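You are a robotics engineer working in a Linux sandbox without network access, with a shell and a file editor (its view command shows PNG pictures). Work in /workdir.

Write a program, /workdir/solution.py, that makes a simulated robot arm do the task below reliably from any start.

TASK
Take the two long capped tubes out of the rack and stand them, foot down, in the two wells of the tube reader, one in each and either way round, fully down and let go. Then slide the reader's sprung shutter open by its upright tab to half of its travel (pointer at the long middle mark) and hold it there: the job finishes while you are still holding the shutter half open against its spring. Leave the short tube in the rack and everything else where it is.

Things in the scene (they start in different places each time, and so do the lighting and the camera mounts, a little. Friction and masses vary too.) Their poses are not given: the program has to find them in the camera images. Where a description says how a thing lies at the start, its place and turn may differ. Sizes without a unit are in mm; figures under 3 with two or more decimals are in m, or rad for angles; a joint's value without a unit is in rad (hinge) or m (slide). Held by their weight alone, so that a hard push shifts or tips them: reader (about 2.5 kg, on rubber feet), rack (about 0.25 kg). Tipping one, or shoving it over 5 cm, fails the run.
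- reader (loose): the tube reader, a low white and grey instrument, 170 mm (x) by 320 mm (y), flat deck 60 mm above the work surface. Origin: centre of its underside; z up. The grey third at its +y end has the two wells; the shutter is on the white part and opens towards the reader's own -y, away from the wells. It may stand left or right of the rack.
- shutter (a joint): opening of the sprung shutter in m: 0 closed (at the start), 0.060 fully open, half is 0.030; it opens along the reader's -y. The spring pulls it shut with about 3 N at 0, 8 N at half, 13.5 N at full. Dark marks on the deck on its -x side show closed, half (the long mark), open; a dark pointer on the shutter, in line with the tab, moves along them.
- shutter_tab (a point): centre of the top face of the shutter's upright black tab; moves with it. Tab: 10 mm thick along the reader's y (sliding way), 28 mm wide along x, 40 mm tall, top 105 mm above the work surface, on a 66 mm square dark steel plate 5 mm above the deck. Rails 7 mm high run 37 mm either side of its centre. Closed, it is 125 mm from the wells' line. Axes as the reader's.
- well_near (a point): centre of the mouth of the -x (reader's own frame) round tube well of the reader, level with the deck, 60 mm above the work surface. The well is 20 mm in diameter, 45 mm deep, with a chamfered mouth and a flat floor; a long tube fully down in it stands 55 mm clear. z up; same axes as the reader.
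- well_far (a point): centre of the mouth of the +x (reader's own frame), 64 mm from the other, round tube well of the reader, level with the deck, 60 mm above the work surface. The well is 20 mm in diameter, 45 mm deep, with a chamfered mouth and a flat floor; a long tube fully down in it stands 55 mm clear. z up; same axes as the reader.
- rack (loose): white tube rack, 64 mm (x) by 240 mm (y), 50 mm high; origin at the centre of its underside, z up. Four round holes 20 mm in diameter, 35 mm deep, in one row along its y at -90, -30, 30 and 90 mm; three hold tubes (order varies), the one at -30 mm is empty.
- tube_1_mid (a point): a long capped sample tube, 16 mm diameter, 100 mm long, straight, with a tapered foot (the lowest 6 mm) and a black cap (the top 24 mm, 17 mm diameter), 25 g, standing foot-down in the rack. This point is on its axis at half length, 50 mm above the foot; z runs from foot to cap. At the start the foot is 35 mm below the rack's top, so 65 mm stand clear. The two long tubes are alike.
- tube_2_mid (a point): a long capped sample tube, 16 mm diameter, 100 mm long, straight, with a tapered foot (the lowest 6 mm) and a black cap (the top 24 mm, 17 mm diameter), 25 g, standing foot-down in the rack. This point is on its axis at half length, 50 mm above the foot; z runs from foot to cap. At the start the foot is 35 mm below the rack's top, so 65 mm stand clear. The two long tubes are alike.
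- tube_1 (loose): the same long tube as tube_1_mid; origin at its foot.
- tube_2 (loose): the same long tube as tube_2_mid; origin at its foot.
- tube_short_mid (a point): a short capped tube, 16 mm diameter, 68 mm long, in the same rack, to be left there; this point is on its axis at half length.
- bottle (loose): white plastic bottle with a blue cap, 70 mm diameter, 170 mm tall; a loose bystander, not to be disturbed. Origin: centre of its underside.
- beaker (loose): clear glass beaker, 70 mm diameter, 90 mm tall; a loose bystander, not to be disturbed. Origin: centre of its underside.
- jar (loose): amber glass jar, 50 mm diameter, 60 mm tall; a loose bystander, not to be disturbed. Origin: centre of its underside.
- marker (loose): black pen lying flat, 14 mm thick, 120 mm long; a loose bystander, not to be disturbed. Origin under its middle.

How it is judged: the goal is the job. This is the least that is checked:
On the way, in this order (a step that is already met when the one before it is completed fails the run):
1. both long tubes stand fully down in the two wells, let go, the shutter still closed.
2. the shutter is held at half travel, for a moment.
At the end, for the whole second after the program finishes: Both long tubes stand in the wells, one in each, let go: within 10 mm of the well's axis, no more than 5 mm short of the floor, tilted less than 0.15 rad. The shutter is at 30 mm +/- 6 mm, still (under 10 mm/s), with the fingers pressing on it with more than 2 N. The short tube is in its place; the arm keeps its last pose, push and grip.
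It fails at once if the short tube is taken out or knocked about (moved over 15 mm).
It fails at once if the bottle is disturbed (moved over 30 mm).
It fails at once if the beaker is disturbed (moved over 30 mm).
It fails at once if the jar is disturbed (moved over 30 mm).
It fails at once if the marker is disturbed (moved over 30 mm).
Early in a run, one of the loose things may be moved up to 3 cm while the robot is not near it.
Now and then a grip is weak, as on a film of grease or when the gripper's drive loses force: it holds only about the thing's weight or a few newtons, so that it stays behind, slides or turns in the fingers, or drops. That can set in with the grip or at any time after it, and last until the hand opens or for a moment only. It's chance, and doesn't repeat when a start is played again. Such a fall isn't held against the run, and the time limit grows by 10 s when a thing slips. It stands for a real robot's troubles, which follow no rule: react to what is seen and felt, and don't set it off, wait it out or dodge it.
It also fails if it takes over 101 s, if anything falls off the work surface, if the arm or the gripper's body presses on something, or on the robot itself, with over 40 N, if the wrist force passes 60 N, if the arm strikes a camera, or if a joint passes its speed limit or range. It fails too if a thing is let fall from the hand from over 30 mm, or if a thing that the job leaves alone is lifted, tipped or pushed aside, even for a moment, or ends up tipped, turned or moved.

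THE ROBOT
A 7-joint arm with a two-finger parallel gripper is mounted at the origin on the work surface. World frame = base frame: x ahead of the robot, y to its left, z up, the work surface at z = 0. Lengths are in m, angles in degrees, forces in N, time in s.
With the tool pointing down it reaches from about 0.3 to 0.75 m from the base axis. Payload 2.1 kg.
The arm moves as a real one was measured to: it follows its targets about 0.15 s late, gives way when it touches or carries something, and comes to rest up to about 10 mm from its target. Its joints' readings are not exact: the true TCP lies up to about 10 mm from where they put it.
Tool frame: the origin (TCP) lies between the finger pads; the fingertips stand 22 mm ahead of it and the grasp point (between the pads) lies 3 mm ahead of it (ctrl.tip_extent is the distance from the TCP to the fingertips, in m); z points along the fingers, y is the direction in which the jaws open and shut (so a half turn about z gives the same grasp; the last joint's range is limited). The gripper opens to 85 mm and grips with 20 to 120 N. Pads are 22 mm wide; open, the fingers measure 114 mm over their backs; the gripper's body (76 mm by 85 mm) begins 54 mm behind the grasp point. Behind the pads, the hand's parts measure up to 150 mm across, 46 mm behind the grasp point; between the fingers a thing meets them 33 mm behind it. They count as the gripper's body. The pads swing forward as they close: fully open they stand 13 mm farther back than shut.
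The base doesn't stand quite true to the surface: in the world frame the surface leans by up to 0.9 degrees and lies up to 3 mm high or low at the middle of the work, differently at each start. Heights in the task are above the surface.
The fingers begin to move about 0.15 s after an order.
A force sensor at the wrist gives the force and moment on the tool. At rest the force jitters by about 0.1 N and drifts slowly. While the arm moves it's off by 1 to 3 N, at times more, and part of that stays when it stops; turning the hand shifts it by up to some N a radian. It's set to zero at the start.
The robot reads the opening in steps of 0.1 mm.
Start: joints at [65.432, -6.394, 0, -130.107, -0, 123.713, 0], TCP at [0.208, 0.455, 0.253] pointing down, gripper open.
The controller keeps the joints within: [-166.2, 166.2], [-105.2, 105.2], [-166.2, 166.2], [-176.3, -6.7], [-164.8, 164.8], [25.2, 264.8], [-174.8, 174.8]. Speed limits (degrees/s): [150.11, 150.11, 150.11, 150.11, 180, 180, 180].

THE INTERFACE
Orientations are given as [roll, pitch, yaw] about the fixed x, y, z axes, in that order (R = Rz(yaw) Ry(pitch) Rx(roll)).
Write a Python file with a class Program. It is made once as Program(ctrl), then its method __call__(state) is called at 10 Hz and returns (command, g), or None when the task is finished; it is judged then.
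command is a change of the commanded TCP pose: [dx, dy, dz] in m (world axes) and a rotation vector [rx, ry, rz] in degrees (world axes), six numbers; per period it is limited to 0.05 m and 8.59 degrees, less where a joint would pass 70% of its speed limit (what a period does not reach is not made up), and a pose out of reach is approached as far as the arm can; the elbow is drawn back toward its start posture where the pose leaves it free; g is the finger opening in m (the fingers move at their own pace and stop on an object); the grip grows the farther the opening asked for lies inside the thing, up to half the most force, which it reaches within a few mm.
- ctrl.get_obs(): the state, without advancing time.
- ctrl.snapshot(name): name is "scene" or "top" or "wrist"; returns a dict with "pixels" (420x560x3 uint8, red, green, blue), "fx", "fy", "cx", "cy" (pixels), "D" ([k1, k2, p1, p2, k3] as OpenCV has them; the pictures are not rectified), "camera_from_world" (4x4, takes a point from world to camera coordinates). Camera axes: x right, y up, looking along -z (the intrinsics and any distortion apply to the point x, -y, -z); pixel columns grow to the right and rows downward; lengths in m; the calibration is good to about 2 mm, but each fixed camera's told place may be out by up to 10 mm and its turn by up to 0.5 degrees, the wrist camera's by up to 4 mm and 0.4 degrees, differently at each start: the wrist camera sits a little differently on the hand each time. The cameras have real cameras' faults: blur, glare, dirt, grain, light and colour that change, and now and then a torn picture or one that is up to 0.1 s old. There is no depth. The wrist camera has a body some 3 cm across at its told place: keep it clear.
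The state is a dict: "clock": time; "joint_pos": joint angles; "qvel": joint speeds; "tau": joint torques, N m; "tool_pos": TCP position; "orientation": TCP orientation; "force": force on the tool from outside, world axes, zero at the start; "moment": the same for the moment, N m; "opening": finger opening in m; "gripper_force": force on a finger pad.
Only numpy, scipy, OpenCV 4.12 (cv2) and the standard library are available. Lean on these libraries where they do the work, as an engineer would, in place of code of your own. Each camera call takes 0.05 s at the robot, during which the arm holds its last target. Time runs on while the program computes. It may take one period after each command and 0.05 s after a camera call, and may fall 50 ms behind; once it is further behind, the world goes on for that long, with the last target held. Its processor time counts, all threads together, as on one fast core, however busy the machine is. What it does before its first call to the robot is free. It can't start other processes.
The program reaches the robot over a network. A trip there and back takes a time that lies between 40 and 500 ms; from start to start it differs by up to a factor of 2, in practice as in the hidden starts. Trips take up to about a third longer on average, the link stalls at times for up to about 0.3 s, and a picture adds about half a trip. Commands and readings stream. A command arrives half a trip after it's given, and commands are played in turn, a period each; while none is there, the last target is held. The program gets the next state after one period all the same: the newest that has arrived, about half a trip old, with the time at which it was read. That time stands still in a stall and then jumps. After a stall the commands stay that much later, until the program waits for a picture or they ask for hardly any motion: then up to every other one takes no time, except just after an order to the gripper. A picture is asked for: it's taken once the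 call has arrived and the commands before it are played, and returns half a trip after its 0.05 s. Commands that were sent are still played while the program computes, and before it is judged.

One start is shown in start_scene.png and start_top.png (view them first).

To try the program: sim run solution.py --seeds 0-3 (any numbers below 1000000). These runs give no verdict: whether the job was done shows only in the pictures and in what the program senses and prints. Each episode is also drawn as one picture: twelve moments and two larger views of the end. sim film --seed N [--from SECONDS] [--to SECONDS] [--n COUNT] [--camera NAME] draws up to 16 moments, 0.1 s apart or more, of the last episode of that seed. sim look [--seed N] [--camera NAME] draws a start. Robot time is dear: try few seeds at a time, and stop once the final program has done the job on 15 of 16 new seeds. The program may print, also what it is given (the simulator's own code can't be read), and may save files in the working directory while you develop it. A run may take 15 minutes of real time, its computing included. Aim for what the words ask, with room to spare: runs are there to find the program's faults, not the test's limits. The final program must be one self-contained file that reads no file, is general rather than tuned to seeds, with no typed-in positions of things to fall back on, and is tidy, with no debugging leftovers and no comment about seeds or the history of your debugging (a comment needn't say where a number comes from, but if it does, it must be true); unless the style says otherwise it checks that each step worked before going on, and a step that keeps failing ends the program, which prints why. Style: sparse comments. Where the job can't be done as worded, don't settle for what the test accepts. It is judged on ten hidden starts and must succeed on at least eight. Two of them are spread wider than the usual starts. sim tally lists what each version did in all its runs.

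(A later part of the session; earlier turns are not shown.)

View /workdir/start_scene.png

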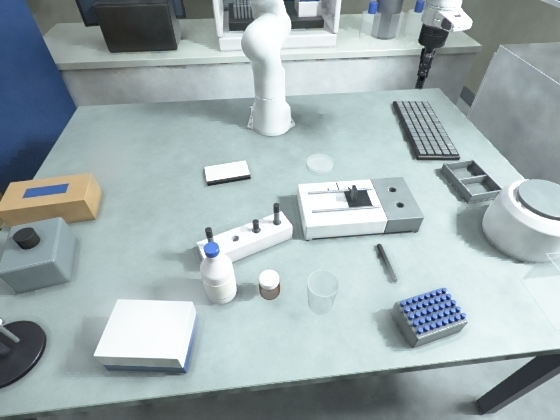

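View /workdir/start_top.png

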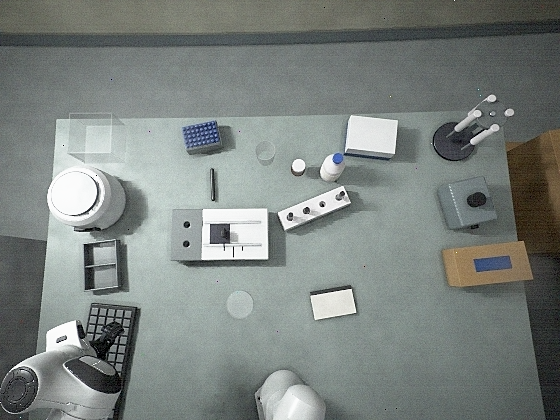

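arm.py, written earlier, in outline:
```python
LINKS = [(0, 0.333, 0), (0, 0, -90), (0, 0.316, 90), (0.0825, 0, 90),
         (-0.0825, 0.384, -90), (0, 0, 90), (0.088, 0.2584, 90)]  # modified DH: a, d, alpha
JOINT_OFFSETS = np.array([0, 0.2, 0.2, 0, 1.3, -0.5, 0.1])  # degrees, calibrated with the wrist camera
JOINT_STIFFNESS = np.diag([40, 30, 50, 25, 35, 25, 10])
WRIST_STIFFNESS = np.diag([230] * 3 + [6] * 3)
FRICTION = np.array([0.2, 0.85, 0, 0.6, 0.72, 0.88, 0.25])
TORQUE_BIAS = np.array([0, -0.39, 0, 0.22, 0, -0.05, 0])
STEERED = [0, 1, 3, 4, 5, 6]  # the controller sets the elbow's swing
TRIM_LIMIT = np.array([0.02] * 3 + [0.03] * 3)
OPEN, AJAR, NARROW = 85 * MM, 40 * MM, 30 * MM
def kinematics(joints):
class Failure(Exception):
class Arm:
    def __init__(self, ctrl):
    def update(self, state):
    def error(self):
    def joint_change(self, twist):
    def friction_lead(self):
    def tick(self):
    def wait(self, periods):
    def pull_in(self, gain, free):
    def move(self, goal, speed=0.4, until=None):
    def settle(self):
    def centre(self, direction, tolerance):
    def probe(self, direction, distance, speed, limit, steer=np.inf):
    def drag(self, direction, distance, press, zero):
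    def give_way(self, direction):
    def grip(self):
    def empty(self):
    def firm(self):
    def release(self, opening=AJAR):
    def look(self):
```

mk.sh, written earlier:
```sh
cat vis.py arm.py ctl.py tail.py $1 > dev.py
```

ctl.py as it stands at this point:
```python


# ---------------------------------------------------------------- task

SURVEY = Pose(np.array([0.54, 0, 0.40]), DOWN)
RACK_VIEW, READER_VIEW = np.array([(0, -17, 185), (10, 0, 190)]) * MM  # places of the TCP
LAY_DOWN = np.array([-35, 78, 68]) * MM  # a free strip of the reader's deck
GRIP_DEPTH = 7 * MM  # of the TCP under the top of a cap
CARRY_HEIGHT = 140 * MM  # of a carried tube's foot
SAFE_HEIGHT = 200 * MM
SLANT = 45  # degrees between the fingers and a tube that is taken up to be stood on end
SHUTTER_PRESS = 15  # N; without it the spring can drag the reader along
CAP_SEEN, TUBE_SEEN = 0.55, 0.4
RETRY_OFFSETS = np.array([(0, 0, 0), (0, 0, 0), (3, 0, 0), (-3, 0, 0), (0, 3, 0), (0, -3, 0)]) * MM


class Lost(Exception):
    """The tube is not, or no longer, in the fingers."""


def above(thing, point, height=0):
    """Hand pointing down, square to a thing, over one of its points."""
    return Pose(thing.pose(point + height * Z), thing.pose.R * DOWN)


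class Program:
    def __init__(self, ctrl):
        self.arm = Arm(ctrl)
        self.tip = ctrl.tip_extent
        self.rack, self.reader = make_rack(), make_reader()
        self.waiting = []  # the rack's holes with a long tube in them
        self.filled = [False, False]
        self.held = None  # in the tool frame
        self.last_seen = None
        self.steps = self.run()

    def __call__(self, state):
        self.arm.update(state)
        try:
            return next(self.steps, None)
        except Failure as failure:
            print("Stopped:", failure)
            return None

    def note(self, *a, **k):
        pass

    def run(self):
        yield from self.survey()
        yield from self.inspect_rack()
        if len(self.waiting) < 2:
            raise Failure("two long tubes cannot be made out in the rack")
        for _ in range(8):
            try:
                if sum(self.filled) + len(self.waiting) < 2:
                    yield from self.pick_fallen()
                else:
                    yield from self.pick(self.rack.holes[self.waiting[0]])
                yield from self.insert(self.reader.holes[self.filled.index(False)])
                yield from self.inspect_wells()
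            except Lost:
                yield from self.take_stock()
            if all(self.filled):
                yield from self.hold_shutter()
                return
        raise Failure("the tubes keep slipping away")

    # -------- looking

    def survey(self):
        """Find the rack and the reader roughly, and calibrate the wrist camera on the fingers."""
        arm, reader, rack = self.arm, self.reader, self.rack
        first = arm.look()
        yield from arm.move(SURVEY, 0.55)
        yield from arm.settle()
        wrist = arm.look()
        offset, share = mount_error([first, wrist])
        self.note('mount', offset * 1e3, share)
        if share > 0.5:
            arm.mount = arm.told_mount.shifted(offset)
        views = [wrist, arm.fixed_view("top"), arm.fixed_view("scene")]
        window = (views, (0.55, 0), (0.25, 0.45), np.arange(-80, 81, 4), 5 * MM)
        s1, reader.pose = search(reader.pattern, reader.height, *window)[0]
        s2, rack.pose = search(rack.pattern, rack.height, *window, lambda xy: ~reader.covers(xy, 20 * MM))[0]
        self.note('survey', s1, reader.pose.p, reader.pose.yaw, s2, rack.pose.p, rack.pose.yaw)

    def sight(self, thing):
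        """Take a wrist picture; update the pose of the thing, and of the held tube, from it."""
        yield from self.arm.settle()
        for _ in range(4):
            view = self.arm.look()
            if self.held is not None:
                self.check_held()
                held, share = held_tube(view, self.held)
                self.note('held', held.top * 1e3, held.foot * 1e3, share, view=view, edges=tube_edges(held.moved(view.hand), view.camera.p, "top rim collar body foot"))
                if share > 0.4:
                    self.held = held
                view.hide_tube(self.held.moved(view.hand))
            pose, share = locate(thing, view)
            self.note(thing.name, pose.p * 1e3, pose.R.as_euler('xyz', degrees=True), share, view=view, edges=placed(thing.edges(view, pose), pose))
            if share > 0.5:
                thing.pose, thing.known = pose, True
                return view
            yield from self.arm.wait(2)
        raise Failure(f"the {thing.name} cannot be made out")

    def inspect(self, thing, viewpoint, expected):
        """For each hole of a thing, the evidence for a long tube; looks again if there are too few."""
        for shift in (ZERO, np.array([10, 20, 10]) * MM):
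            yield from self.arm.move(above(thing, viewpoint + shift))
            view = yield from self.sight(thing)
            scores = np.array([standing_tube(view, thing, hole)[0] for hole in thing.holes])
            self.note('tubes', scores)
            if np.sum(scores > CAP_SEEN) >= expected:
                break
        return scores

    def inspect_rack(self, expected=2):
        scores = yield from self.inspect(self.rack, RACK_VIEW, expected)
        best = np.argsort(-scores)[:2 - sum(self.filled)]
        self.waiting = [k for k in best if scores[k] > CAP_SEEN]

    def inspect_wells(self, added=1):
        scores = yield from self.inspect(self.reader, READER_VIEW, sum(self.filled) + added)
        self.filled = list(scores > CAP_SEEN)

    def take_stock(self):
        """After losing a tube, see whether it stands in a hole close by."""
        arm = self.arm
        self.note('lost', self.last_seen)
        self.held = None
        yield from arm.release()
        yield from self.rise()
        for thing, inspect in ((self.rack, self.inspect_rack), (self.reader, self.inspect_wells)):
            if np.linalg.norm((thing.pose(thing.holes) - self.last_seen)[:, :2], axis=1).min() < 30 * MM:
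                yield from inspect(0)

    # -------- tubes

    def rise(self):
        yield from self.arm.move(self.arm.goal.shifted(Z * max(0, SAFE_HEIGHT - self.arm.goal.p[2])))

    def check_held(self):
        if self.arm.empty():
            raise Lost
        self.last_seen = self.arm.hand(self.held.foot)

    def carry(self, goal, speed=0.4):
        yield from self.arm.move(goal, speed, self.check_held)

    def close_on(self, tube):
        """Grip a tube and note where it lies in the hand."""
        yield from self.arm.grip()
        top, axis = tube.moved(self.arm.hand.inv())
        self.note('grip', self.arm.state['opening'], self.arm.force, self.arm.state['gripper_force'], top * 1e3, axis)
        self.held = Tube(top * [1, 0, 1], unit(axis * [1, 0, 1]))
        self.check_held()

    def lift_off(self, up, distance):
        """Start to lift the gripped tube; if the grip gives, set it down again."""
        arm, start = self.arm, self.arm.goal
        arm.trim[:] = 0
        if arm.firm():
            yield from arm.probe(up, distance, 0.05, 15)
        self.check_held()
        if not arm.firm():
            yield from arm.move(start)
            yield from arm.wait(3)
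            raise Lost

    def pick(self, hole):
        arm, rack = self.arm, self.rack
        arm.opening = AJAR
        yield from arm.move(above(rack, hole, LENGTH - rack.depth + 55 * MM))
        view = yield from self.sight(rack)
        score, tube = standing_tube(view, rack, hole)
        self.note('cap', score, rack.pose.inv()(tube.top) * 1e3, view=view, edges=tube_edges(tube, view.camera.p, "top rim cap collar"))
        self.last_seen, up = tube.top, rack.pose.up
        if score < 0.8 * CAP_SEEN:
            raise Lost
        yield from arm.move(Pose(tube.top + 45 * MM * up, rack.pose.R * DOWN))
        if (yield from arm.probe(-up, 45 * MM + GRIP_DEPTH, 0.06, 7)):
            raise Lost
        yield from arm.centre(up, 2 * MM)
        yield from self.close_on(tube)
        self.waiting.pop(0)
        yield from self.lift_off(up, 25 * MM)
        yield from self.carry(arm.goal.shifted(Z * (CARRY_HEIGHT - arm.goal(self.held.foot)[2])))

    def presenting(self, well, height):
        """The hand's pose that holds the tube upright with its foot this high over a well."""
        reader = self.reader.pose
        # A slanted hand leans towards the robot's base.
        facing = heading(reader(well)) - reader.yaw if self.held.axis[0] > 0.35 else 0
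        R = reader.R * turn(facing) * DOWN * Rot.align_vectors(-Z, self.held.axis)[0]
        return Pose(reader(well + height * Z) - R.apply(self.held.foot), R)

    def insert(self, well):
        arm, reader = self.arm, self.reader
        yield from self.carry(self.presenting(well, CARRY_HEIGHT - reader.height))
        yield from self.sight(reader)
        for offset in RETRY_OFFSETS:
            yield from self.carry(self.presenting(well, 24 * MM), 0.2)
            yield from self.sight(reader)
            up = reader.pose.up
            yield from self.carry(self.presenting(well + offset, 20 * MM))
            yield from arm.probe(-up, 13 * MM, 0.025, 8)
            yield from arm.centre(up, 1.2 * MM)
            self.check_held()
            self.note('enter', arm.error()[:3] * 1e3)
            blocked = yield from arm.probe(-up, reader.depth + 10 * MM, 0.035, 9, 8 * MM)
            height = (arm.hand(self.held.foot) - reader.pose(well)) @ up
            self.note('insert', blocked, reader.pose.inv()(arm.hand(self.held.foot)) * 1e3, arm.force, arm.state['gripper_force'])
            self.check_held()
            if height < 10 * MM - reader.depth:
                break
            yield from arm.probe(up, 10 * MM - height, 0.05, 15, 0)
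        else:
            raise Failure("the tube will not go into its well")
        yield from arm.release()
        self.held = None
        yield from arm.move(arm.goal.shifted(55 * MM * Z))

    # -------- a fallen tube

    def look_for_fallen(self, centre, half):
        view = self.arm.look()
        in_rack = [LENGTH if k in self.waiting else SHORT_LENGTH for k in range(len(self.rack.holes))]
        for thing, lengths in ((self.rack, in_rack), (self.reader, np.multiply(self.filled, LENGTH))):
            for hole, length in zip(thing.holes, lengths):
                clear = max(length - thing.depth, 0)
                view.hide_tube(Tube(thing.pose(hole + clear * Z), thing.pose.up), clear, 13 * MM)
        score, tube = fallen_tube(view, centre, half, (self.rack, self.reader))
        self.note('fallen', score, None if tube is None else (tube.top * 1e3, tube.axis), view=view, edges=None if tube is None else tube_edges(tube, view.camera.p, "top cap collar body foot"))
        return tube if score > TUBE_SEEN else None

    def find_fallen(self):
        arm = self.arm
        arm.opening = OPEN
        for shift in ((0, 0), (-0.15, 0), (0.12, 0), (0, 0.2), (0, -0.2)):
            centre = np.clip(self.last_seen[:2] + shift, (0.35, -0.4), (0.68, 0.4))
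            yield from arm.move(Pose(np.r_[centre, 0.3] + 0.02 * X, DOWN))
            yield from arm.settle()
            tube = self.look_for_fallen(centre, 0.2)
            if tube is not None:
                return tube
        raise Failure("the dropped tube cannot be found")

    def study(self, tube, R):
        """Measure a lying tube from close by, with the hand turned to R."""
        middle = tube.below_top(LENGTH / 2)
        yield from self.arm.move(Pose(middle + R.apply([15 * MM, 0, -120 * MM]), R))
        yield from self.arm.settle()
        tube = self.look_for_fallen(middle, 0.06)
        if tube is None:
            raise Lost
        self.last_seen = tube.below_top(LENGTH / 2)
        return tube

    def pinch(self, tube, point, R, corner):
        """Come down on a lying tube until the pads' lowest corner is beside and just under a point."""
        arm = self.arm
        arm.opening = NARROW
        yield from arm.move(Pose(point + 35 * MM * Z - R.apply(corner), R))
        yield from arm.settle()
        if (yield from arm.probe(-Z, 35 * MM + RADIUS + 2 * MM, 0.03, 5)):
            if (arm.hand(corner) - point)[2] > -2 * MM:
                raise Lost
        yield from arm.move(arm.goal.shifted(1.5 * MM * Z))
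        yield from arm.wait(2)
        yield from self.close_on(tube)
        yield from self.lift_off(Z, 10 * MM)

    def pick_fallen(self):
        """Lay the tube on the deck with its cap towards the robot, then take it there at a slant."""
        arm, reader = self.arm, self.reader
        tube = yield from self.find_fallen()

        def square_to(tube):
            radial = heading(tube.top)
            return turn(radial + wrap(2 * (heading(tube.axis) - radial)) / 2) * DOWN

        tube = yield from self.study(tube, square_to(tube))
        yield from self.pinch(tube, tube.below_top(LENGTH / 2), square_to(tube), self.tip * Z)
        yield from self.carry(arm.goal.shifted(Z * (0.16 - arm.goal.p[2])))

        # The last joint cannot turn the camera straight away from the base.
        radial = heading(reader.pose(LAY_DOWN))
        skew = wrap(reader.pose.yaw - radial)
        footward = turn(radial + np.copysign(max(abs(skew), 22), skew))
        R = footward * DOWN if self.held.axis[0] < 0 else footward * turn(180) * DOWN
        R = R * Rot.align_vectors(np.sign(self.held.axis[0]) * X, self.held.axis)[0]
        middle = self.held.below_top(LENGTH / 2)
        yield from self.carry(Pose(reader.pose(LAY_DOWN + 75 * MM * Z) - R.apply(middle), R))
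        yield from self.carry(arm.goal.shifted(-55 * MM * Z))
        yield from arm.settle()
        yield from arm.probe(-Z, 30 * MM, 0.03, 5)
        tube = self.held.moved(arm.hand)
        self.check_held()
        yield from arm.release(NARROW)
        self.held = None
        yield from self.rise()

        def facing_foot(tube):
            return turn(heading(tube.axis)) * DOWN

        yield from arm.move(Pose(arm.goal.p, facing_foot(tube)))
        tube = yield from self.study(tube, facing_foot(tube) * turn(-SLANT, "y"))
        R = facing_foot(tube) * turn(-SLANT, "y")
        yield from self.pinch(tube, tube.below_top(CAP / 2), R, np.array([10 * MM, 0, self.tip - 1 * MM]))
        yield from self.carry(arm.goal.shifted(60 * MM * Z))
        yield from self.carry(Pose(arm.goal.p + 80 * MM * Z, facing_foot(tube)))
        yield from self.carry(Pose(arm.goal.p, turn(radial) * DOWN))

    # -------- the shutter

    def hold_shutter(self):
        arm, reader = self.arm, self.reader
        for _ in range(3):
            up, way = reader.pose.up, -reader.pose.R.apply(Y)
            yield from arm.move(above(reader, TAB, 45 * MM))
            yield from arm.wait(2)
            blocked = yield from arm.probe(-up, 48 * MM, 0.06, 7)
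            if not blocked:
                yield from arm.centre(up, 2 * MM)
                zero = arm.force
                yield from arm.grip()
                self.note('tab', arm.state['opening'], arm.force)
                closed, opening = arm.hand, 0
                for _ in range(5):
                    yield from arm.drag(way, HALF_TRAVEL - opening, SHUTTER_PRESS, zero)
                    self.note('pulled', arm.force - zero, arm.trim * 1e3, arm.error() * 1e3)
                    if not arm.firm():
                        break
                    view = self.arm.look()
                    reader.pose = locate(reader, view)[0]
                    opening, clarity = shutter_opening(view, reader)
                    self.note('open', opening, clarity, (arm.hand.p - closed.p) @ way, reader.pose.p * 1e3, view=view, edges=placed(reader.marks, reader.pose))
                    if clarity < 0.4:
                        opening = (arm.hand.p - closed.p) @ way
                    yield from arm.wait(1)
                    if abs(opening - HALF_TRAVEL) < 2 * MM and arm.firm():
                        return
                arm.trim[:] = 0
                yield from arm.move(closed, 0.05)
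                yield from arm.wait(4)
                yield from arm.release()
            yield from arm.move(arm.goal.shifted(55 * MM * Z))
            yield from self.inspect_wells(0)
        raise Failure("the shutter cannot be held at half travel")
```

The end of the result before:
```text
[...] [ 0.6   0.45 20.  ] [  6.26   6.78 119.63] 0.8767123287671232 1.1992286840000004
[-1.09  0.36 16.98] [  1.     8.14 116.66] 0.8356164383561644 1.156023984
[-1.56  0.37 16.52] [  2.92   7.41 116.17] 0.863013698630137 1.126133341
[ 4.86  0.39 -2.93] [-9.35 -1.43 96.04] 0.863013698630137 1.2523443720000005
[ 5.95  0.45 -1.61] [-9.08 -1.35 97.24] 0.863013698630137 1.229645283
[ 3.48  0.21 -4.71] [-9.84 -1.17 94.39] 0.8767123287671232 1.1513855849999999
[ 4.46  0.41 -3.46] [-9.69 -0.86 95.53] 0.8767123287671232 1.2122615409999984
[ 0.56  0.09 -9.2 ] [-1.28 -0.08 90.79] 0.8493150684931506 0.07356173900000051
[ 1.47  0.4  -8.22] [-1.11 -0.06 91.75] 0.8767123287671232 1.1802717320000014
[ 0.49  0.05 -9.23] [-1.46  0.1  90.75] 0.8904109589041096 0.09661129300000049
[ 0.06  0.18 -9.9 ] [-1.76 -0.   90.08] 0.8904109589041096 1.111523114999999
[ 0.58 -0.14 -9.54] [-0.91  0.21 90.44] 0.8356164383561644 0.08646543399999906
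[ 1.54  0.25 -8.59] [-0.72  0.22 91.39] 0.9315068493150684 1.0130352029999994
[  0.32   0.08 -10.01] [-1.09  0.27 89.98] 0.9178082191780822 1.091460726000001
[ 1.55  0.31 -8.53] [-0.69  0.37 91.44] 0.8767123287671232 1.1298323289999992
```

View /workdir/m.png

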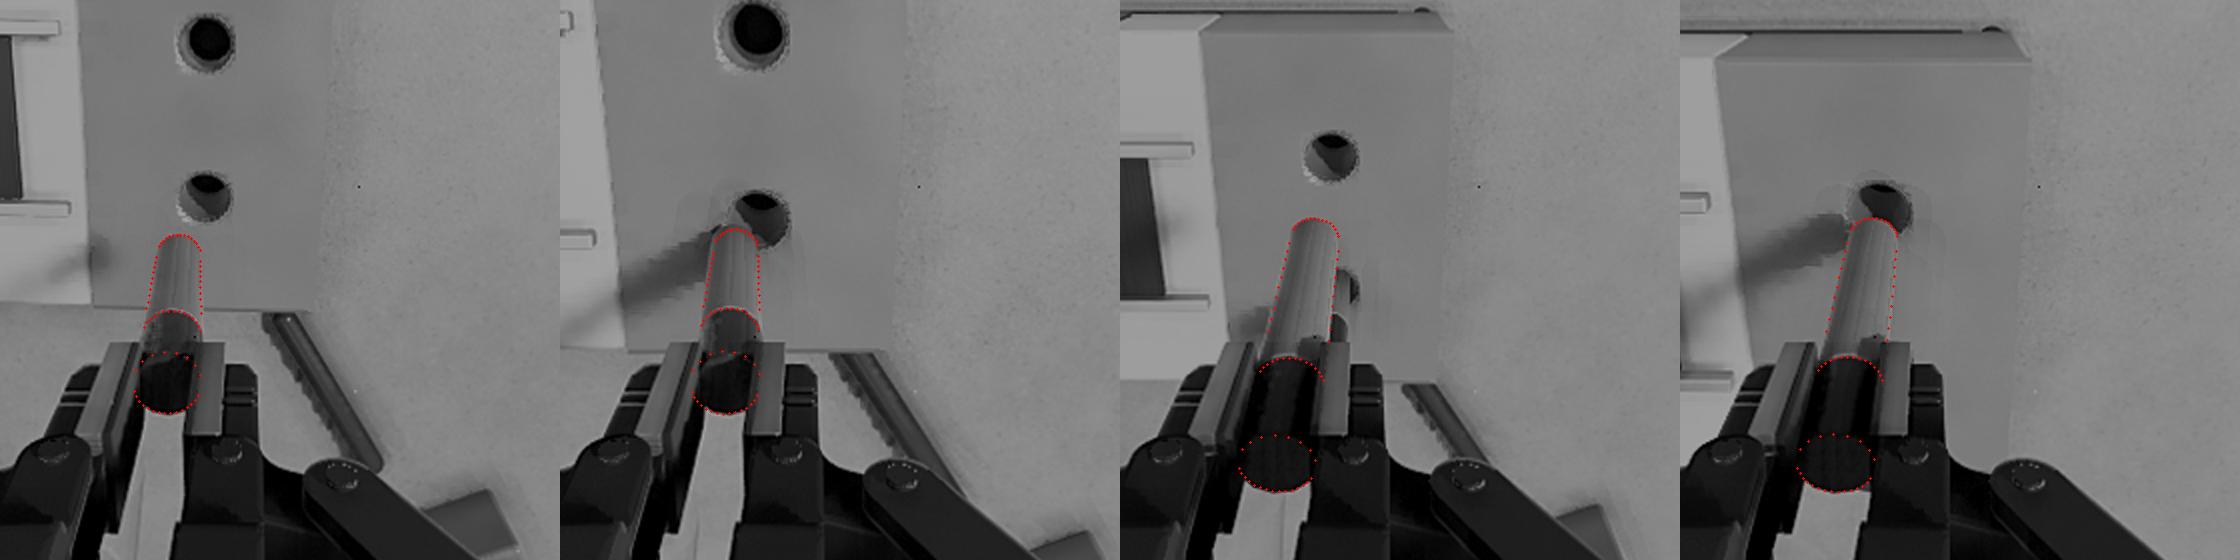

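```bash
cd /workdir && python3 - <<'E'
s=open('ctl.py').read()
def R(a,b):
    global s
    assert a in s,a
    s=s.replace(a,b)
R("CARRY_HEIGHT = 140 * MM  # of a carried tube's foot","CARRY_HEIGHT = 155 * MM  # of a carried tube's foot; it clears the caps even after a slip")
R("0.55, 0.4\n","0.55, 0.58\n")
R("if share > 0.4:\n                    self.held","if share > 0.5:\n                    self.held")
R("s1, reader.pose","_, reader.pose");R("s2, rack.pose =","_, rack.pose =")
R("'survey', s1, reader.pose.p, reader.pose.yaw, s2,","'survey', reader.pose.p, reader.pose.yaw,")
R("blocked = yield from arm.probe(-up, reader.depth","yield from arm.probe(-up, reader.depth");R("'insert', blocked,","'insert',")
a=s.index("    def look_for_fallen"); b=s.index("    # -------- the shutter")
s=s[:a]+'''    def look_for_fallen(self, centre, half, yaws):
        yield from self.arm.settle()
        view = self.arm.look()
        pose, share = locate(self.reader, view)
        if share > 0.7:
            self.reader.pose, self.reader.known = pose, True
        in_rack = [LENGTH if k in self.waiting else SHORT_LENGTH for k in range(len(self.rack.holes))]
        for thing, lengths in ((self.rack, in_rack), (self.reader, np.multiply(self.filled, LENGTH))):
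            for hole, length in zip(thing.holes, lengths):
                if length:
                    clear = length - thing.depth
                    view.hide_tube(Tube(thing.pose(hole + clear * Z), thing.pose.up), clear, 11 * MM)
        score, tube = fallen_tube(view, centre, half, (self.rack, self.reader), yaws)
        self.note('fallen', score, tube.top * 1e3, tube.axis, share, view=view, edges=tube_edges(tube, view.camera.p, "top cap collar body foot"))
        return tube if score > TUBE_SEEN else None

    def find_fallen(self):
        arm = self.arm
        arm.opening = OPEN
        for shift in ((0, 0), (-0.15, 0), (0.12, 0), (0, 0.2), (0, -0.2)):
            centre = np.clip(self.last_seen[:2] + shift, (0.35, -0.4), (0.68, 0.4))
            yield from arm.move(Pose(np.r_[centre, 0.3] + 0.02 * X, DOWN))
            tube = yield from self.look_for_fallen(centre, 0.2, np.arange(0, 360, 8))
            if tube is not None:
                return tube
        raise Failure("the dropped tube cannot be found")

    def study(self, tube, R):
        """Measure a lying tube from close by, with the hand turned to R."""
        middle = tube.below_top(LENGTH / 2)
        yield from self.arm.move(Pose(middle + R.apply([15 * MM, 0, -120 * MM]), R))
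        tube = yield from self.look_for_fallen(middle, 0.04, heading(tube.axis) + np.arange(-30, 31, 5))
        if tube is None:
            raise Lost
        self.last_seen = tube.below_top(LENGTH / 2)
        return tube

    def pinch(self, tube, point, R, corner):
        """Come down on a lying tube until the pads' lowest corner is beside and just under a point."""
        arm = self.arm
        arm.opening = NARROW
        yield from arm.move(Pose(point + 30 * MM * Z - R.apply(corner), R))
        yield from arm.settle()
        yield from arm.probe(-Z, 15 * MM, 0.03, 6)
        yield from arm.centre(Z, 2.5 * MM)
        yield from arm.probe(-Z, 19 * MM + RADIUS, 0.025, 6)
        self.note('pinch', (arm.hand(corner) - point) * 1e3, arm.force)
        if (arm.hand(corner) - point)[2] > 0:
            raise Lost
        yield from self.close_on(tube)
        yield from self.lift_off(Z, 10 * MM)

    def lay_on_deck(self, tube, footward):
        """Move a lying tube to the free strip of the deck, with its foot along this heading."""
        arm, reader = self.arm, self.reader

        def square_to(tube):
            radial = heading(tube.top)
            return turn(radial + wrap(2 * (heading(tube.axis) - radial)) / 2) * DOWN

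        tube = yield from self.study(tube, square_to(tube))
        yield from self.pinch(tube, tube.below_top(LENGTH / 2), square_to(tube), self.tip * Z)
        yield from self.carry(arm.goal.shifted(Z * (0.16 - arm.goal.p[2])))
        side = np.sign(self.held.axis[0])
        R = turn(footward + 180 * (side > 0)) * DOWN * Rot.align_vectors(side * X, self.held.axis)[0]
        middle = self.held.below_top(LENGTH / 2)
        yield from self.carry(Pose(reader.pose(LAY_DOWN + 75 * MM * Z) - R.apply(middle), R))
        yield from arm.wait(2)
        yield from arm.probe(-Z, 60 * MM, 0.08, 8)
        yield from arm.centre(Z, 2.5 * MM)
        yield from arm.probe(-Z, 25 * MM, 0.03, 5)
        self.check_held()
        tube = self.held.moved(arm.hand)
        yield from arm.release(NARROW)
        self.held = None
        yield from self.rise()
        return tube

    def pick_fallen(self):
        """Take a dropped tube at a slant from the deck, where it lies with its cap towards the robot."""
        arm, reader = self.arm, self.reader
        tube = yield from self.find_fallen()
        spot = reader.pose(LAY_DOWN)
        # The last joint cannot turn the camera straight away from the base.
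        radial = heading(spot)
        skew = wrap(reader.pose.yaw - radial)
        footward = radial + np.copysign(max(abs(skew), 22), skew)
        if np.linalg.norm(tube.below_top(LENGTH / 2) - spot) > 22 * MM or abs(wrap(heading(-tube.axis) - footward)) > 14:
            tube = yield from self.lay_on_deck(tube, footward)

        def facing_foot(slant):
            return turn(heading(tube.axis)) * DOWN * turn(-slant, "y")

        yield from arm.move(Pose(arm.goal.p, facing_foot(0)))
        tube = yield from self.study(tube, facing_foot(SLANT))
        yield from self.pinch(tube, tube.below_top(CAP / 2), facing_foot(SLANT), 10 * MM * X + self.tip * Z)
        yield from self.carry(arm.goal.shifted(60 * MM * Z))
        yield from self.carry(Pose(arm.goal.p + 80 * MM * Z, facing_foot(0)))
        yield from self.carry(Pose(arm.goal.p, turn(radial) * DOWN))

'''+s[b:]
open('ctl.py','w').write(s)
E
sh mk.sh drop.py && python3 -m pyflakes dev.py; sim run dev.py --seeds 20-21 2>&1 | cut -c1-200
```

```text
dev.py:1059:1: 'os' imported but unused
seed 20: ran (30.2 s, 0.17 s of it while the program computed)
  peaks (forces smoothed over 0.04 s; joint_speed as a share of its limit): {'wrist_N': 7.26, 'joint_speed': 0.27}
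  printed:
    id 221327.41_6
    drop at 0.525344158706924 1
    2.7 mount [ 0.43 -0.06  3.06] 0.9884
    2.7 survey 0.7773 [ 0.5  -0.23  0.  ] 4.0 0.6969 [0.57 0.14 0.  ] 12.0
    5.2 rack [570.47 147.14   1.42] [-0.05 -0.29 13.73] 0.9091
    5.2 tubes [0.91 0.07 0.89 0.37]
    6.4 rack [570.45 147.08   0.71] [-0.12 -0.35 13.7 ] 0.8958
    6.4 cap 0.9208 [ -0.07 -88.76 115.01]
    8.8 grip 0.0149 [ 0.66 -0.45  0.78] 58.3933 [ -1.41   0.42 -10.38] [ 0.   -0.02 -1.  ]
    11.9 held [ -0.95   0.05 -10.04] [-0.66  0.28 89.96] 0.8082
    11.9 reader [ 497.18 -218.97    4.21] [-0.07 -0.03  0.88] 0.9674
    13.1 held [-0.53  0.06 -9.6 ] [-0.8  0.6 90.4] 0.863
    13.1 reader [ 497.29 -218.91    3.47] [-0.06 -0.06  0.94] 0.9108
    14.3 enter [ 1.14 -0.06  2.33]
    16.1 insert False [ 32.59 109.76  12.6 ] [-1.2   0.65  6.15] 59.1267
    18.3 reader [ 496.68 -219.65    4.17] [-0.26 -0.15  0.85] 0.9553
    18.3 tubes [0.91 0.16]
    20.6 rack [570.35 147.52   2.03] [-0.12 -0.43 13.65] 0.9805
    20.6 cap 0.9096 [ -0.51  31.25 115.  ]
    22.9 grip 0.0149 [ 0.9  -0.15  0.86] 58.3961 [ -1.17  -0.26 -10.63] [-0.   -0.01 -1.  ]
    DROP 25.075
    26.5 lost [ 0.49 -0.05  0.15]
    Traceback (most recent call last):
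      File "/workdir/dev.py", line 1077, in __call__
        try: r=super().__call__(st)
               ~~~~~~~~~~~~~~~~^^^^
      File "/workdir/dev.py", line 747, in __call__
        return next(self.steps, None)
      File "/workdir/dev.py", line 763, in run
        yield from self.pick_fallen()
      File "/workdir/dev.py", line 984, in pick_fallen
        tube = yield from self.find_fallen()
               ^^^^^^^^^^^^^^^^^^^^^^^^^^^^^
      File "/workdir/dev.py", line 951, in find_fallen
        tube = self.look_for_fallen(centre, 0.2)
      File "/workdir/dev.py", line 940, in look_for_fallen
        score, tube = fallen_tube(view, centre, half, (self.rack, self.reader))
                      ~~~~~~~~~~~^^^^^^^^^^^^^^^^^^^^^^^^^^^^^^^^^^^^^^^^^^^^^^
    TypeError: fallen_tube() missing 1 required positional argument: 'yaws'
seed 21: ran (44.22 s, 0.44 s of it while the program computed)
  peaks (forces smoothed over 0.04 s; joint_speed as a share of its limit): {'wrist_N': 7.0, 'joint_speed': 0.27}
  printed:
    id 221327.40_91
    drop at 0.9682399072593287 1
    2.8 mount [ 1.31 -0.12  2.21] 0.9709
    2.8 survey 0.7223 [0.49 0.29 0.  ] -16.0 0.8269 [ 0.57 -0.24  0.  ] -40.0
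    5.6 rack [ 565.85 -244.47    5.78] [ -0.1   -0.18 -41.14] 0.9026
    5.6 tubes [0.44 0.14 0.79 0.89]
    7.1 rack [ 566.33 -243.8     6.24] [ -0.13  -0.19 -41.13] 0.9159
    7.1 cap 0.9299 [  0.58  90.44 114.96]
    9.5 grip 0.0149 [ 0.06 -0.1   0.34] 58.3903 [ -0.62   0.62 -10.76] [ 0.01 -0.01 -1.  ]
    14.3 held [-0.13 -0.11 -9.3 ] [-0.2   0.61 90.7 ] 0.726
    14.3 reader [488.27 291.09   1.87] [ -0.11   0.56 -13.93] 0.9401
    16.1 held [ 0.61  0.08 -8.49] [-0.17  0.71 91.51] 0.7671
    16.1 reader [488.2  290.89   1.33] [ -0.16   0.71 -13.93] 0.7862
    18.1 enter [0.61 0.88 2.84]
    19.8 insert True [ 32.86 111.76  15.5 ] [-0.7  -1.17  6.86] 59.3887
    22.2 reader [487.76 291.23   2.22] [ -0.17   0.81 -14.04] 0.9551
    22.2 tubes [0.92 0.18]
    24.9 rack [ 566.14 -244.02    5.88] [ -0.13  -0.22 -41.11] 0.9416
    24.9 cap 0.9047 [  0.73  30.84 114.98]
    27.2 grip 0.0149 [-0.47 -0.19  2.31] 58.4338 [ -0.9    0.44 -11.09] [ 0.01 -0.01 -1.  ]
    28.6 lost [ 0.59 -0.22  0.05]
    30.8 rack [ 566.2  -244.15    5.74] [ -0.16  -0.25 -41.12] 0.974
    30.8 tubes [0.44 0.18 0.76 0.02]
    32.1 rack [ 566.3  -243.89    5.85] [ -0.17  -0.27 -41.07] 0.9545
    32.1 cap 0.9104 [  2.39  31.54 114.97]
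    34.5 grip 0.0149 [-0.41 -0.28  1.57] 58.4036 [ -0.97   0.48 -10.31] [ 0.03 -0.02 -1.  ]
    DROP 37.975
    38.9 lost [0.48 0.39 0.14]
    41.0 reader [487.7  291.25   2.27] [ -0.16   0.91 -14.06] 0.9431
    41.0 tubes [0.92 0.16]
    Traceback (most recent call last):
      File "/workdir/dev.py", line 1077, in __call__
        try: r=super().__call__(st)
               ~~~~~~~~~~~~~~~~^^^^
      File "/workdir/dev.py", line 747, in __call__
        return next(self.steps, None)
      File "/workdir/dev.py", line 763, in run
        yield from self.pick_fallen()
      File "/workdir/dev.py", line 984, in pick_fallen
        tube = yield from self.find_fallen()
               ^^^^^^^^^^^^^^^^^^^^^^^^^^^^^
      File "/workdir/dev.py", line 951, in find_fallen
        tube = self.look_for_fallen(centre, 0.2)
      File "/workdir/dev.py", line 940, in look_for_fallen
        score, tube = fallen_tube(view, centre, half, (self.rack, self.reader))
                      ~~~~~~~~~~~^^^^^^^^^^^^^^^^^^^^^^^^^^^^^^^^^^^^^^^^^^^^^^
    TypeError: fallen_tube() missing 1 required positional argument: 'yaws'
seed 20 drawn, picture: /workdir/pics/film_30_20.png
seed 21 drawn, picture: /workdir/pics/film_30_21.png
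2 run
Traceback (most recent call last):
  File "<stdin>", line 10, in <module>
  File "<stdin>", line 4, in R
AssertionError: 'survey', s1, reader.pose.p, reader.pose.yaw, s2,
```

```bash
cd /workdir && python3 - <<'E' &&
s=open('ctl.py').read()
def R(a,b):
    global s
    assert a in s,a
    s=s.replace(a,b)
R("CARRY_HEIGHT = 140 * MM  # of a carried tube's foot","CARRY_HEIGHT = 155 * MM  # of a carried tube's foot; it clears the caps even after a slip")
R("0.55, 0.4\n","0.55, 0.58\n")
R("if share > 0.4:\n                    self.held","if share > 0.5:\n                    self.held")
R("'survey', s1, reader.pose.p, reader.pose.yaw, s2,","'survey', reader.pose.p, reader.pose.yaw,")
R("s1, reader.pose","_, reader.pose");R("s2, rack.pose =","_, rack.pose =")
R("blocked = yield from arm.probe(-up, reader.depth","yield from arm.probe(-up, reader.depth");R("'insert', blocked,","'insert',")
a=s.index("    def look_for_fallen"); b=s.index("    # -------- the shutter")
s=s[:a]+'''    def look_for_fallen(self, centre, half, yaws):
        yield from self.arm.settle()
        view = self.arm.look()
        pose, share = locate(self.reader, view)
        if share > 0.7:
            self.reader.pose, self.reader.known = pose, True
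        in_rack = [LENGTH if k in self.waiting else SHORT_LENGTH for k in range(len(self.rack.holes))]
        for thing, lengths in ((self.rack, in_rack), (self.reader, np.multiply(self.filled, LENGTH))):
            for hole, length in zip(thing.holes, lengths):
                if length:
                    clear = length - thing.depth
                    view.hide_tube(Tube(thing.pose(hole + clear * Z), thing.pose.up), clear, 11 * MM)
        score, tube = fallen_tube(view, centre, half, (self.rack, self.reader), yaws)
        self.note('fallen', score, tube.top * 1e3, tube.axis, share, view=view, edges=tube_edges(tube, view.camera.p, "top cap collar body foot"))
        return tube if score > TUBE_SEEN else None

    def find_fallen(self):
        arm = self.arm
        arm.opening = OPEN
        for shift in ((0, 0), (-0.15, 0), (0.12, 0), (0, 0.2), (0, -0.2)):
            centre = np.clip(self.last_seen[:2] + shift, (0.35, -0.4), (0.68, 0.4))
            yield from arm.move(Pose(np.r_[centre, 0.3] + 0.02 * X, DOWN))
            tube = yield from self.look_for_fallen(centre, 0.2, np.arange(0, 360, 6))
            if tube is not None:
                return tube
        raise Failure("the dropped tube cannot be found")

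    def study(self, tube, R):
        """Measure a lying tube from close by, with the hand turned to R."""
        middle = tube.below_top(LENGTH / 2)
        yield from self.arm.move(Pose(middle + R.apply([15 * MM, 0, -120 * MM]), R))
        tube = yield from self.look_for_fallen(middle, 0.04, heading(tube.axis) + np.arange(-30, 31, 5))
        if tube is None:
            raise Lost
        self.last_seen = tube.below_top(LENGTH / 2)
        return tube

    def pinch(self, tube, point, R, corner):
        """Come down on a lying tube until the pads' lowest corner is beside and just under a point."""
        arm = self.arm
        arm.opening = NARROW
        yield from arm.move(Pose(point + 30 * MM * Z - R.apply(corner), R))
        yield from arm.settle()
        yield from arm.probe(-Z, 15 * MM, 0.03, 6)
        yield from arm.centre(Z, 2.5 * MM)
        yield from arm.probe(-Z, 19 * MM + RADIUS, 0.025, 6)
        self.note('pinch', (arm.hand(corner) - point) * 1e3, arm.force)
        if (arm.hand(corner) - point)[2] > 0:
            raise Lost
        yield from self.close_on(tube)
        yield from self.lift_off(Z, 10 * MM)

    def lay_on_deck(self, tube, footward):
        """Move a lying tube to the free strip of the deck, with its foot along this heading."""
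        arm, reader = self.arm, self.reader

        def square_to(tube):
            radial = heading(tube.top)
            return turn(radial + wrap(2 * (heading(tube.axis) - radial)) / 2) * DOWN

        tube = yield from self.study(tube, square_to(tube))
        yield from self.pinch(tube, tube.below_top(LENGTH / 2), square_to(tube), self.tip * Z)
        yield from self.carry(arm.goal.shifted(Z * (0.16 - arm.goal.p[2])))
        side = np.sign(self.held.axis[0])
        R = turn(footward + 180 * (side > 0)) * DOWN * Rot.align_vectors(side * X, self.held.axis)[0]
        middle = self.held.below_top(LENGTH / 2)
        yield from self.carry(Pose(reader.pose(LAY_DOWN + 75 * MM * Z) - R.apply(middle), R))
        yield from arm.wait(2)
        yield from arm.probe(-Z, 60 * MM, 0.08, 8)
        yield from arm.centre(Z, 2.5 * MM)
        yield from arm.probe(-Z, 25 * MM, 0.03, 5)
        self.check_held()
        tube = self.held.moved(arm.hand)
        yield from arm.release(NARROW)
        self.held = None
        yield from self.rise()
        return tube

    def pick_fallen(self):
        """Take a dropped tube at a slant from the deck, where it lies with its cap towards the robot."""
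        arm, reader = self.arm, self.reader
        tube = yield from self.find_fallen()
        spot = reader.pose(LAY_DOWN)
        # The last joint cannot turn the camera straight away from the base.
        radial = heading(spot)
        skew = wrap(reader.pose.yaw - radial)
        footward = radial + np.copysign(max(abs(skew), 22), skew)
        astray = np.linalg.norm(tube.below_top(LENGTH / 2) - spot) > 22 * MM
        if astray or abs(wrap(heading(-tube.axis) - footward)) > 14:
            tube = yield from self.lay_on_deck(tube, footward)

        def facing_foot(slant):
            return turn(heading(tube.axis)) * DOWN * turn(-slant, "y")

        yield from arm.move(Pose(arm.goal.p, facing_foot(0)))
        tube = yield from self.study(tube, facing_foot(SLANT))
        yield from self.pinch(tube, tube.below_top(CAP / 2), facing_foot(SLANT), 10 * MM * X + self.tip * Z)
        yield from self.carry(arm.goal.shifted(60 * MM * Z))
        yield from self.carry(Pose(arm.goal.p + 80 * MM * Z, facing_foot(0)))
        yield from self.carry(Pose(arm.goal.p, turn(radial) * DOWN))

'''+s[b:]
open('ctl.py','w').write(s)
E
sh mk.sh drop.py && grep -q lay_on_deck dev.py && sim run dev.py --seeds 24-25 2>&1 | cut -c1-200
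```

```text
seed 24: ran (85.2 s, 1.02 s of it while the program computed)
  peaks (forces smoothed over 0.04 s; joint_speed as a share of its limit): {'wrist_N': 18.9, 'joint_speed': 0.7}
  printed:
    id 221523.74_15
    drop at 0.19004458599371815 0
    2.8 mount [ 3.11 -3.21  0.27] 0.9826
    2.8 survey [ 0.46 -0.3   0.  ] 0.0 [0.43 0.29 0.  ] -16.0
    5.6 rack [428.31 283.57   4.82] [  0.05  -0.32 -19.17] 0.8766
    5.6 tubes [0.84 0.03 0.36 0.88]
    7.2 rack [428.07 283.66   6.91] [  0.06  -0.36 -19.13] 0.9528
    7.2 cap 0.8713 [  0.19  88.98 114.96]
    9.8 grip 0.0149 [-0.    0.43 -0.02] 58.3911 [ -0.31   1.07 -10.6 ] [ 0.01  0.01 -1.  ]
    DROP 11.8583
    12.6 lost [0.48 0.17 0.16]
    14.6 fallen 0.7635 [486.   109.24  14.71] [ 0.1  -0.99  0.  ] 0.0
    17.2 fallen 0.713 [488.   111.24  14.71] [ 0.1  -0.99  0.  ] 0.0
    21.0 pinch [  1.44   0.42 -11.91] [-4.8  -1.67  9.78]
    21.6 grip 0.0136 [-0.15 -0.37  3.09] 59.858 [-50.39  -3.91  10.78] [-1.  0. -0.]
    35.3 fallen 0.7491 [ 375.76 -222.07   65.59] [-1.   -0.04  0.  ] 0.9298
    39.2 pinch [ 0.33 -0.07 -9.68] [-8.4   3.75 13.59]
    39.8 grip 0.0143 [-6.04  4.64 10.29] 59.3274 [13.65 -1.86  5.53] [ 0.7   0.   -0.71]
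    48.4 held [12.81  0.35  6.41] [-56.95  -2.41  78.  ] 0.7397
    48.4 reader [ 459.14 -307.19   -1.61] [ 0.42 -0.23  0.2 ] 0.9619
    50.4 held [12.88  0.27  6.6 ] [-57.04  -2.4   78.05] 0.7123
    50.4 reader [ 459.9  -307.41   -2.55] [ 0.35 -0.25  0.14] 0.9104
    53.5 enter [-1.05 -0.08  1.05]
    56.5 insert [ 31.52 106.93  14.95] [0.58 2.7  4.22] 58.9266
    61.2 reader [ 459.38 -308.59   -2.5 ] [ 0.42 -0.25  0.34] 0.9592
    61.2 tubes [0.92 0.19]
    64.2 rack [427.83 283.13   5.42] [  0.    -0.41 -19.1 ] 0.987
    64.2 cap 0.8875 [ -0.07 -90.53 114.97]
    66.7 grip 0.0148 [-0.29  0.22  0.82] 58.3881 [ -0.58   1.58 -10.12] [ 0.  0. -1.]
    70.5 held [-0.03 -0.12 -8.24] [ 0.62 -0.15 91.76] 0.7534
    70.5 reader [ 459.3  -307.66   -1.15] [ 0.38 -0.15  0.31] 0.9875
    71.8 held [ 0.67  0.07 -7.19] [ 0.71  0.01 92.81] 0.8219
    71.8 reader [ 459.05 -306.77   -0.7 ] [ 0.38 -0.15  0.41] 0.9604
    73.6 enter [ 0.38 -1.    1.88]
    75.5 insert [-31.7  108.71  13.02] [-0.69  1.28 10.5 ] 59.7869
    78.1 reader [ 459.29 -308.59   -2.26] [ 0.44 -0.22  0.38] 0.9306
    78.1 tubes [0.92 0.92]
    81.1 tab 0.009 [-3.06  2.91  4.68]
    83.4 pulled [ 0.21  7.91 14.55] [ -1.83  -8.55 -20.04 -11.08 -17.69  -6.92] [-0.43 -1.34  3.63 -8.96  8.1   1.93]
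    83.4 open 0.029 0.9183 0.0291 [ 459.2  -309.     -3.91]
seed 25: ran (80.55 s, 0.53 s of it while the program computed)
  peaks (forces smoothed over 0.04 s; joint_speed as a share of its limit): {'wrist_N': 22.95, 'joint_speed': 0.7}
  printed:
    id 221523.74_54
    drop at 0.22660273163489802 1
    2.8 mount [-1.54 -2.71  2.16] 0.9767
    2.8 survey [0.48 0.28 0.  ] -4.0 [ 0.52 -0.16  0.  ] 24.0
    5.4 rack [ 514.07 -160.51    3.14] [-0.05  0.22 23.01] 0.8961
    5.4 tubes [0.3  0.07 0.92 0.93]
    7.0 rack [ 515.07 -159.13    1.15] [-0.08  0.26 23.1 ] 0.9316
    7.0 cap 0.902 [ -0.19  89.63 115.03]
    9.7 grip 0.015 [-0.61  0.15  2.1 ] 58.363 [ -2.22  -0.86 -10.13] [-0.    0.01 -1.  ]
    14.0 held [ -1.49   0.1  -10.33] [-2.45  0.27 89.67] 0.8493
    14.0 reader [490.44 263.72   3.  ] [-0.06  0.46 -4.31] 0.9429
    15.4 held [-1.21  0.21 -9.99] [-2.68  0.1  90.  ] 0.7945
    15.4 reader [490.72 263.86   2.59] [-0.08  0.57 -4.43] 0.8631
    16.7 enter [0.54 0.65 2.89]
    18.5 insert [ 31.61 110.57  12.13] [-1.08 -0.68 10.85] 59.6919
    20.9 reader [490.14 263.51   1.96] [-0.15  0.65 -4.46] 0.9512
    20.9 tubes [0.94 0.17]
    23.4 rack [ 514.35 -160.09    3.23] [-0.15  0.36 22.98] 0.9416
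    23.4 cap 0.9287 [ -0.86  30.41 115.02]
    25.8 grip 0.0149 [-0.08 -0.24  0.96] 58.4405 [ -1.29  -0.2  -10.59] [-0.01 -0.   -1.  ]
    DROP 27.9833
    28.7 lost [0.48 0.09 0.15]
    30.6 fallen 0.6846 [478.45  83.81  11.03] [-0.07  1.    0.  ] 0.9356
    33.3 fallen 0.6079 [481.28  85.86  11.03] [-0.03  1.    0.  ] 0.2151
    37.1 pinch [ 0.97 -0.03 -9.19] [-4.71 -0.01 23.58]
    37.8 grip 0.0137 [-1.94 -0.07  7.54] 60.8958 [49.84 -0.06 13.87] [ 1.  0. -0.]
    47.8 fallen 0.6698 [416.7  347.63  68.67] [-1.    0.07  0.  ] 0.8776
    52.0 pinch [-0.9  -0.07 -8.02] [-2.98 -1.05  7.33]
    52.6 grip 0.014 [-0.08  0.21 -0.22] 58.4925 [17.22 -3.3   8.04] [ 0.7  -0.   -0.72]
    60.7 held [16.94  0.66  8.59] [-54.72  -1.2   78.31] 0.8082
    60.7 reader [491.27 263.81   1.75] [-0.22  0.65 -4.42] 0.9082
    62.3 held [16.67  0.55  8.42] [-54.72  -1.14  78.42] 0.7945
    62.3 reader [489.94 263.88   2.03] [-0.24  0.63 -4.55] 0.8761
    64.9 enter [-0.24 -0.89  2.9 ]
    67.7 insert [-30.76 110.54  15.07] [0.3  0.42 4.41] 58.8007
    72.7 reader [489.93 263.4    1.58] [-0.32  0.66 -4.37] 0.9247
    72.7 tubes [0.93 0.88]
    76.8 tab 0.009 [-1.33  0.43  3.75]
    78.7 pulled [ 0.54  8.54 15.9 ] [ -3.93 -14.55 -26.75 -30.    -7.65  -4.62] [ 1.5  -1.95  2.01 -7.85 19.94  6.36]
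    78.7 open 0.03 0.8976 0.029 [490.33 262.99  -0.29]
seed 24 drawn, picture: /workdir/pics/film_32_24.png
seed 25 drawn, picture: /workdir/pics/film_32_25.png
2 run
```

View /workdir/pics/film_32_24.png

View /workdir/pics/film_32_25.png

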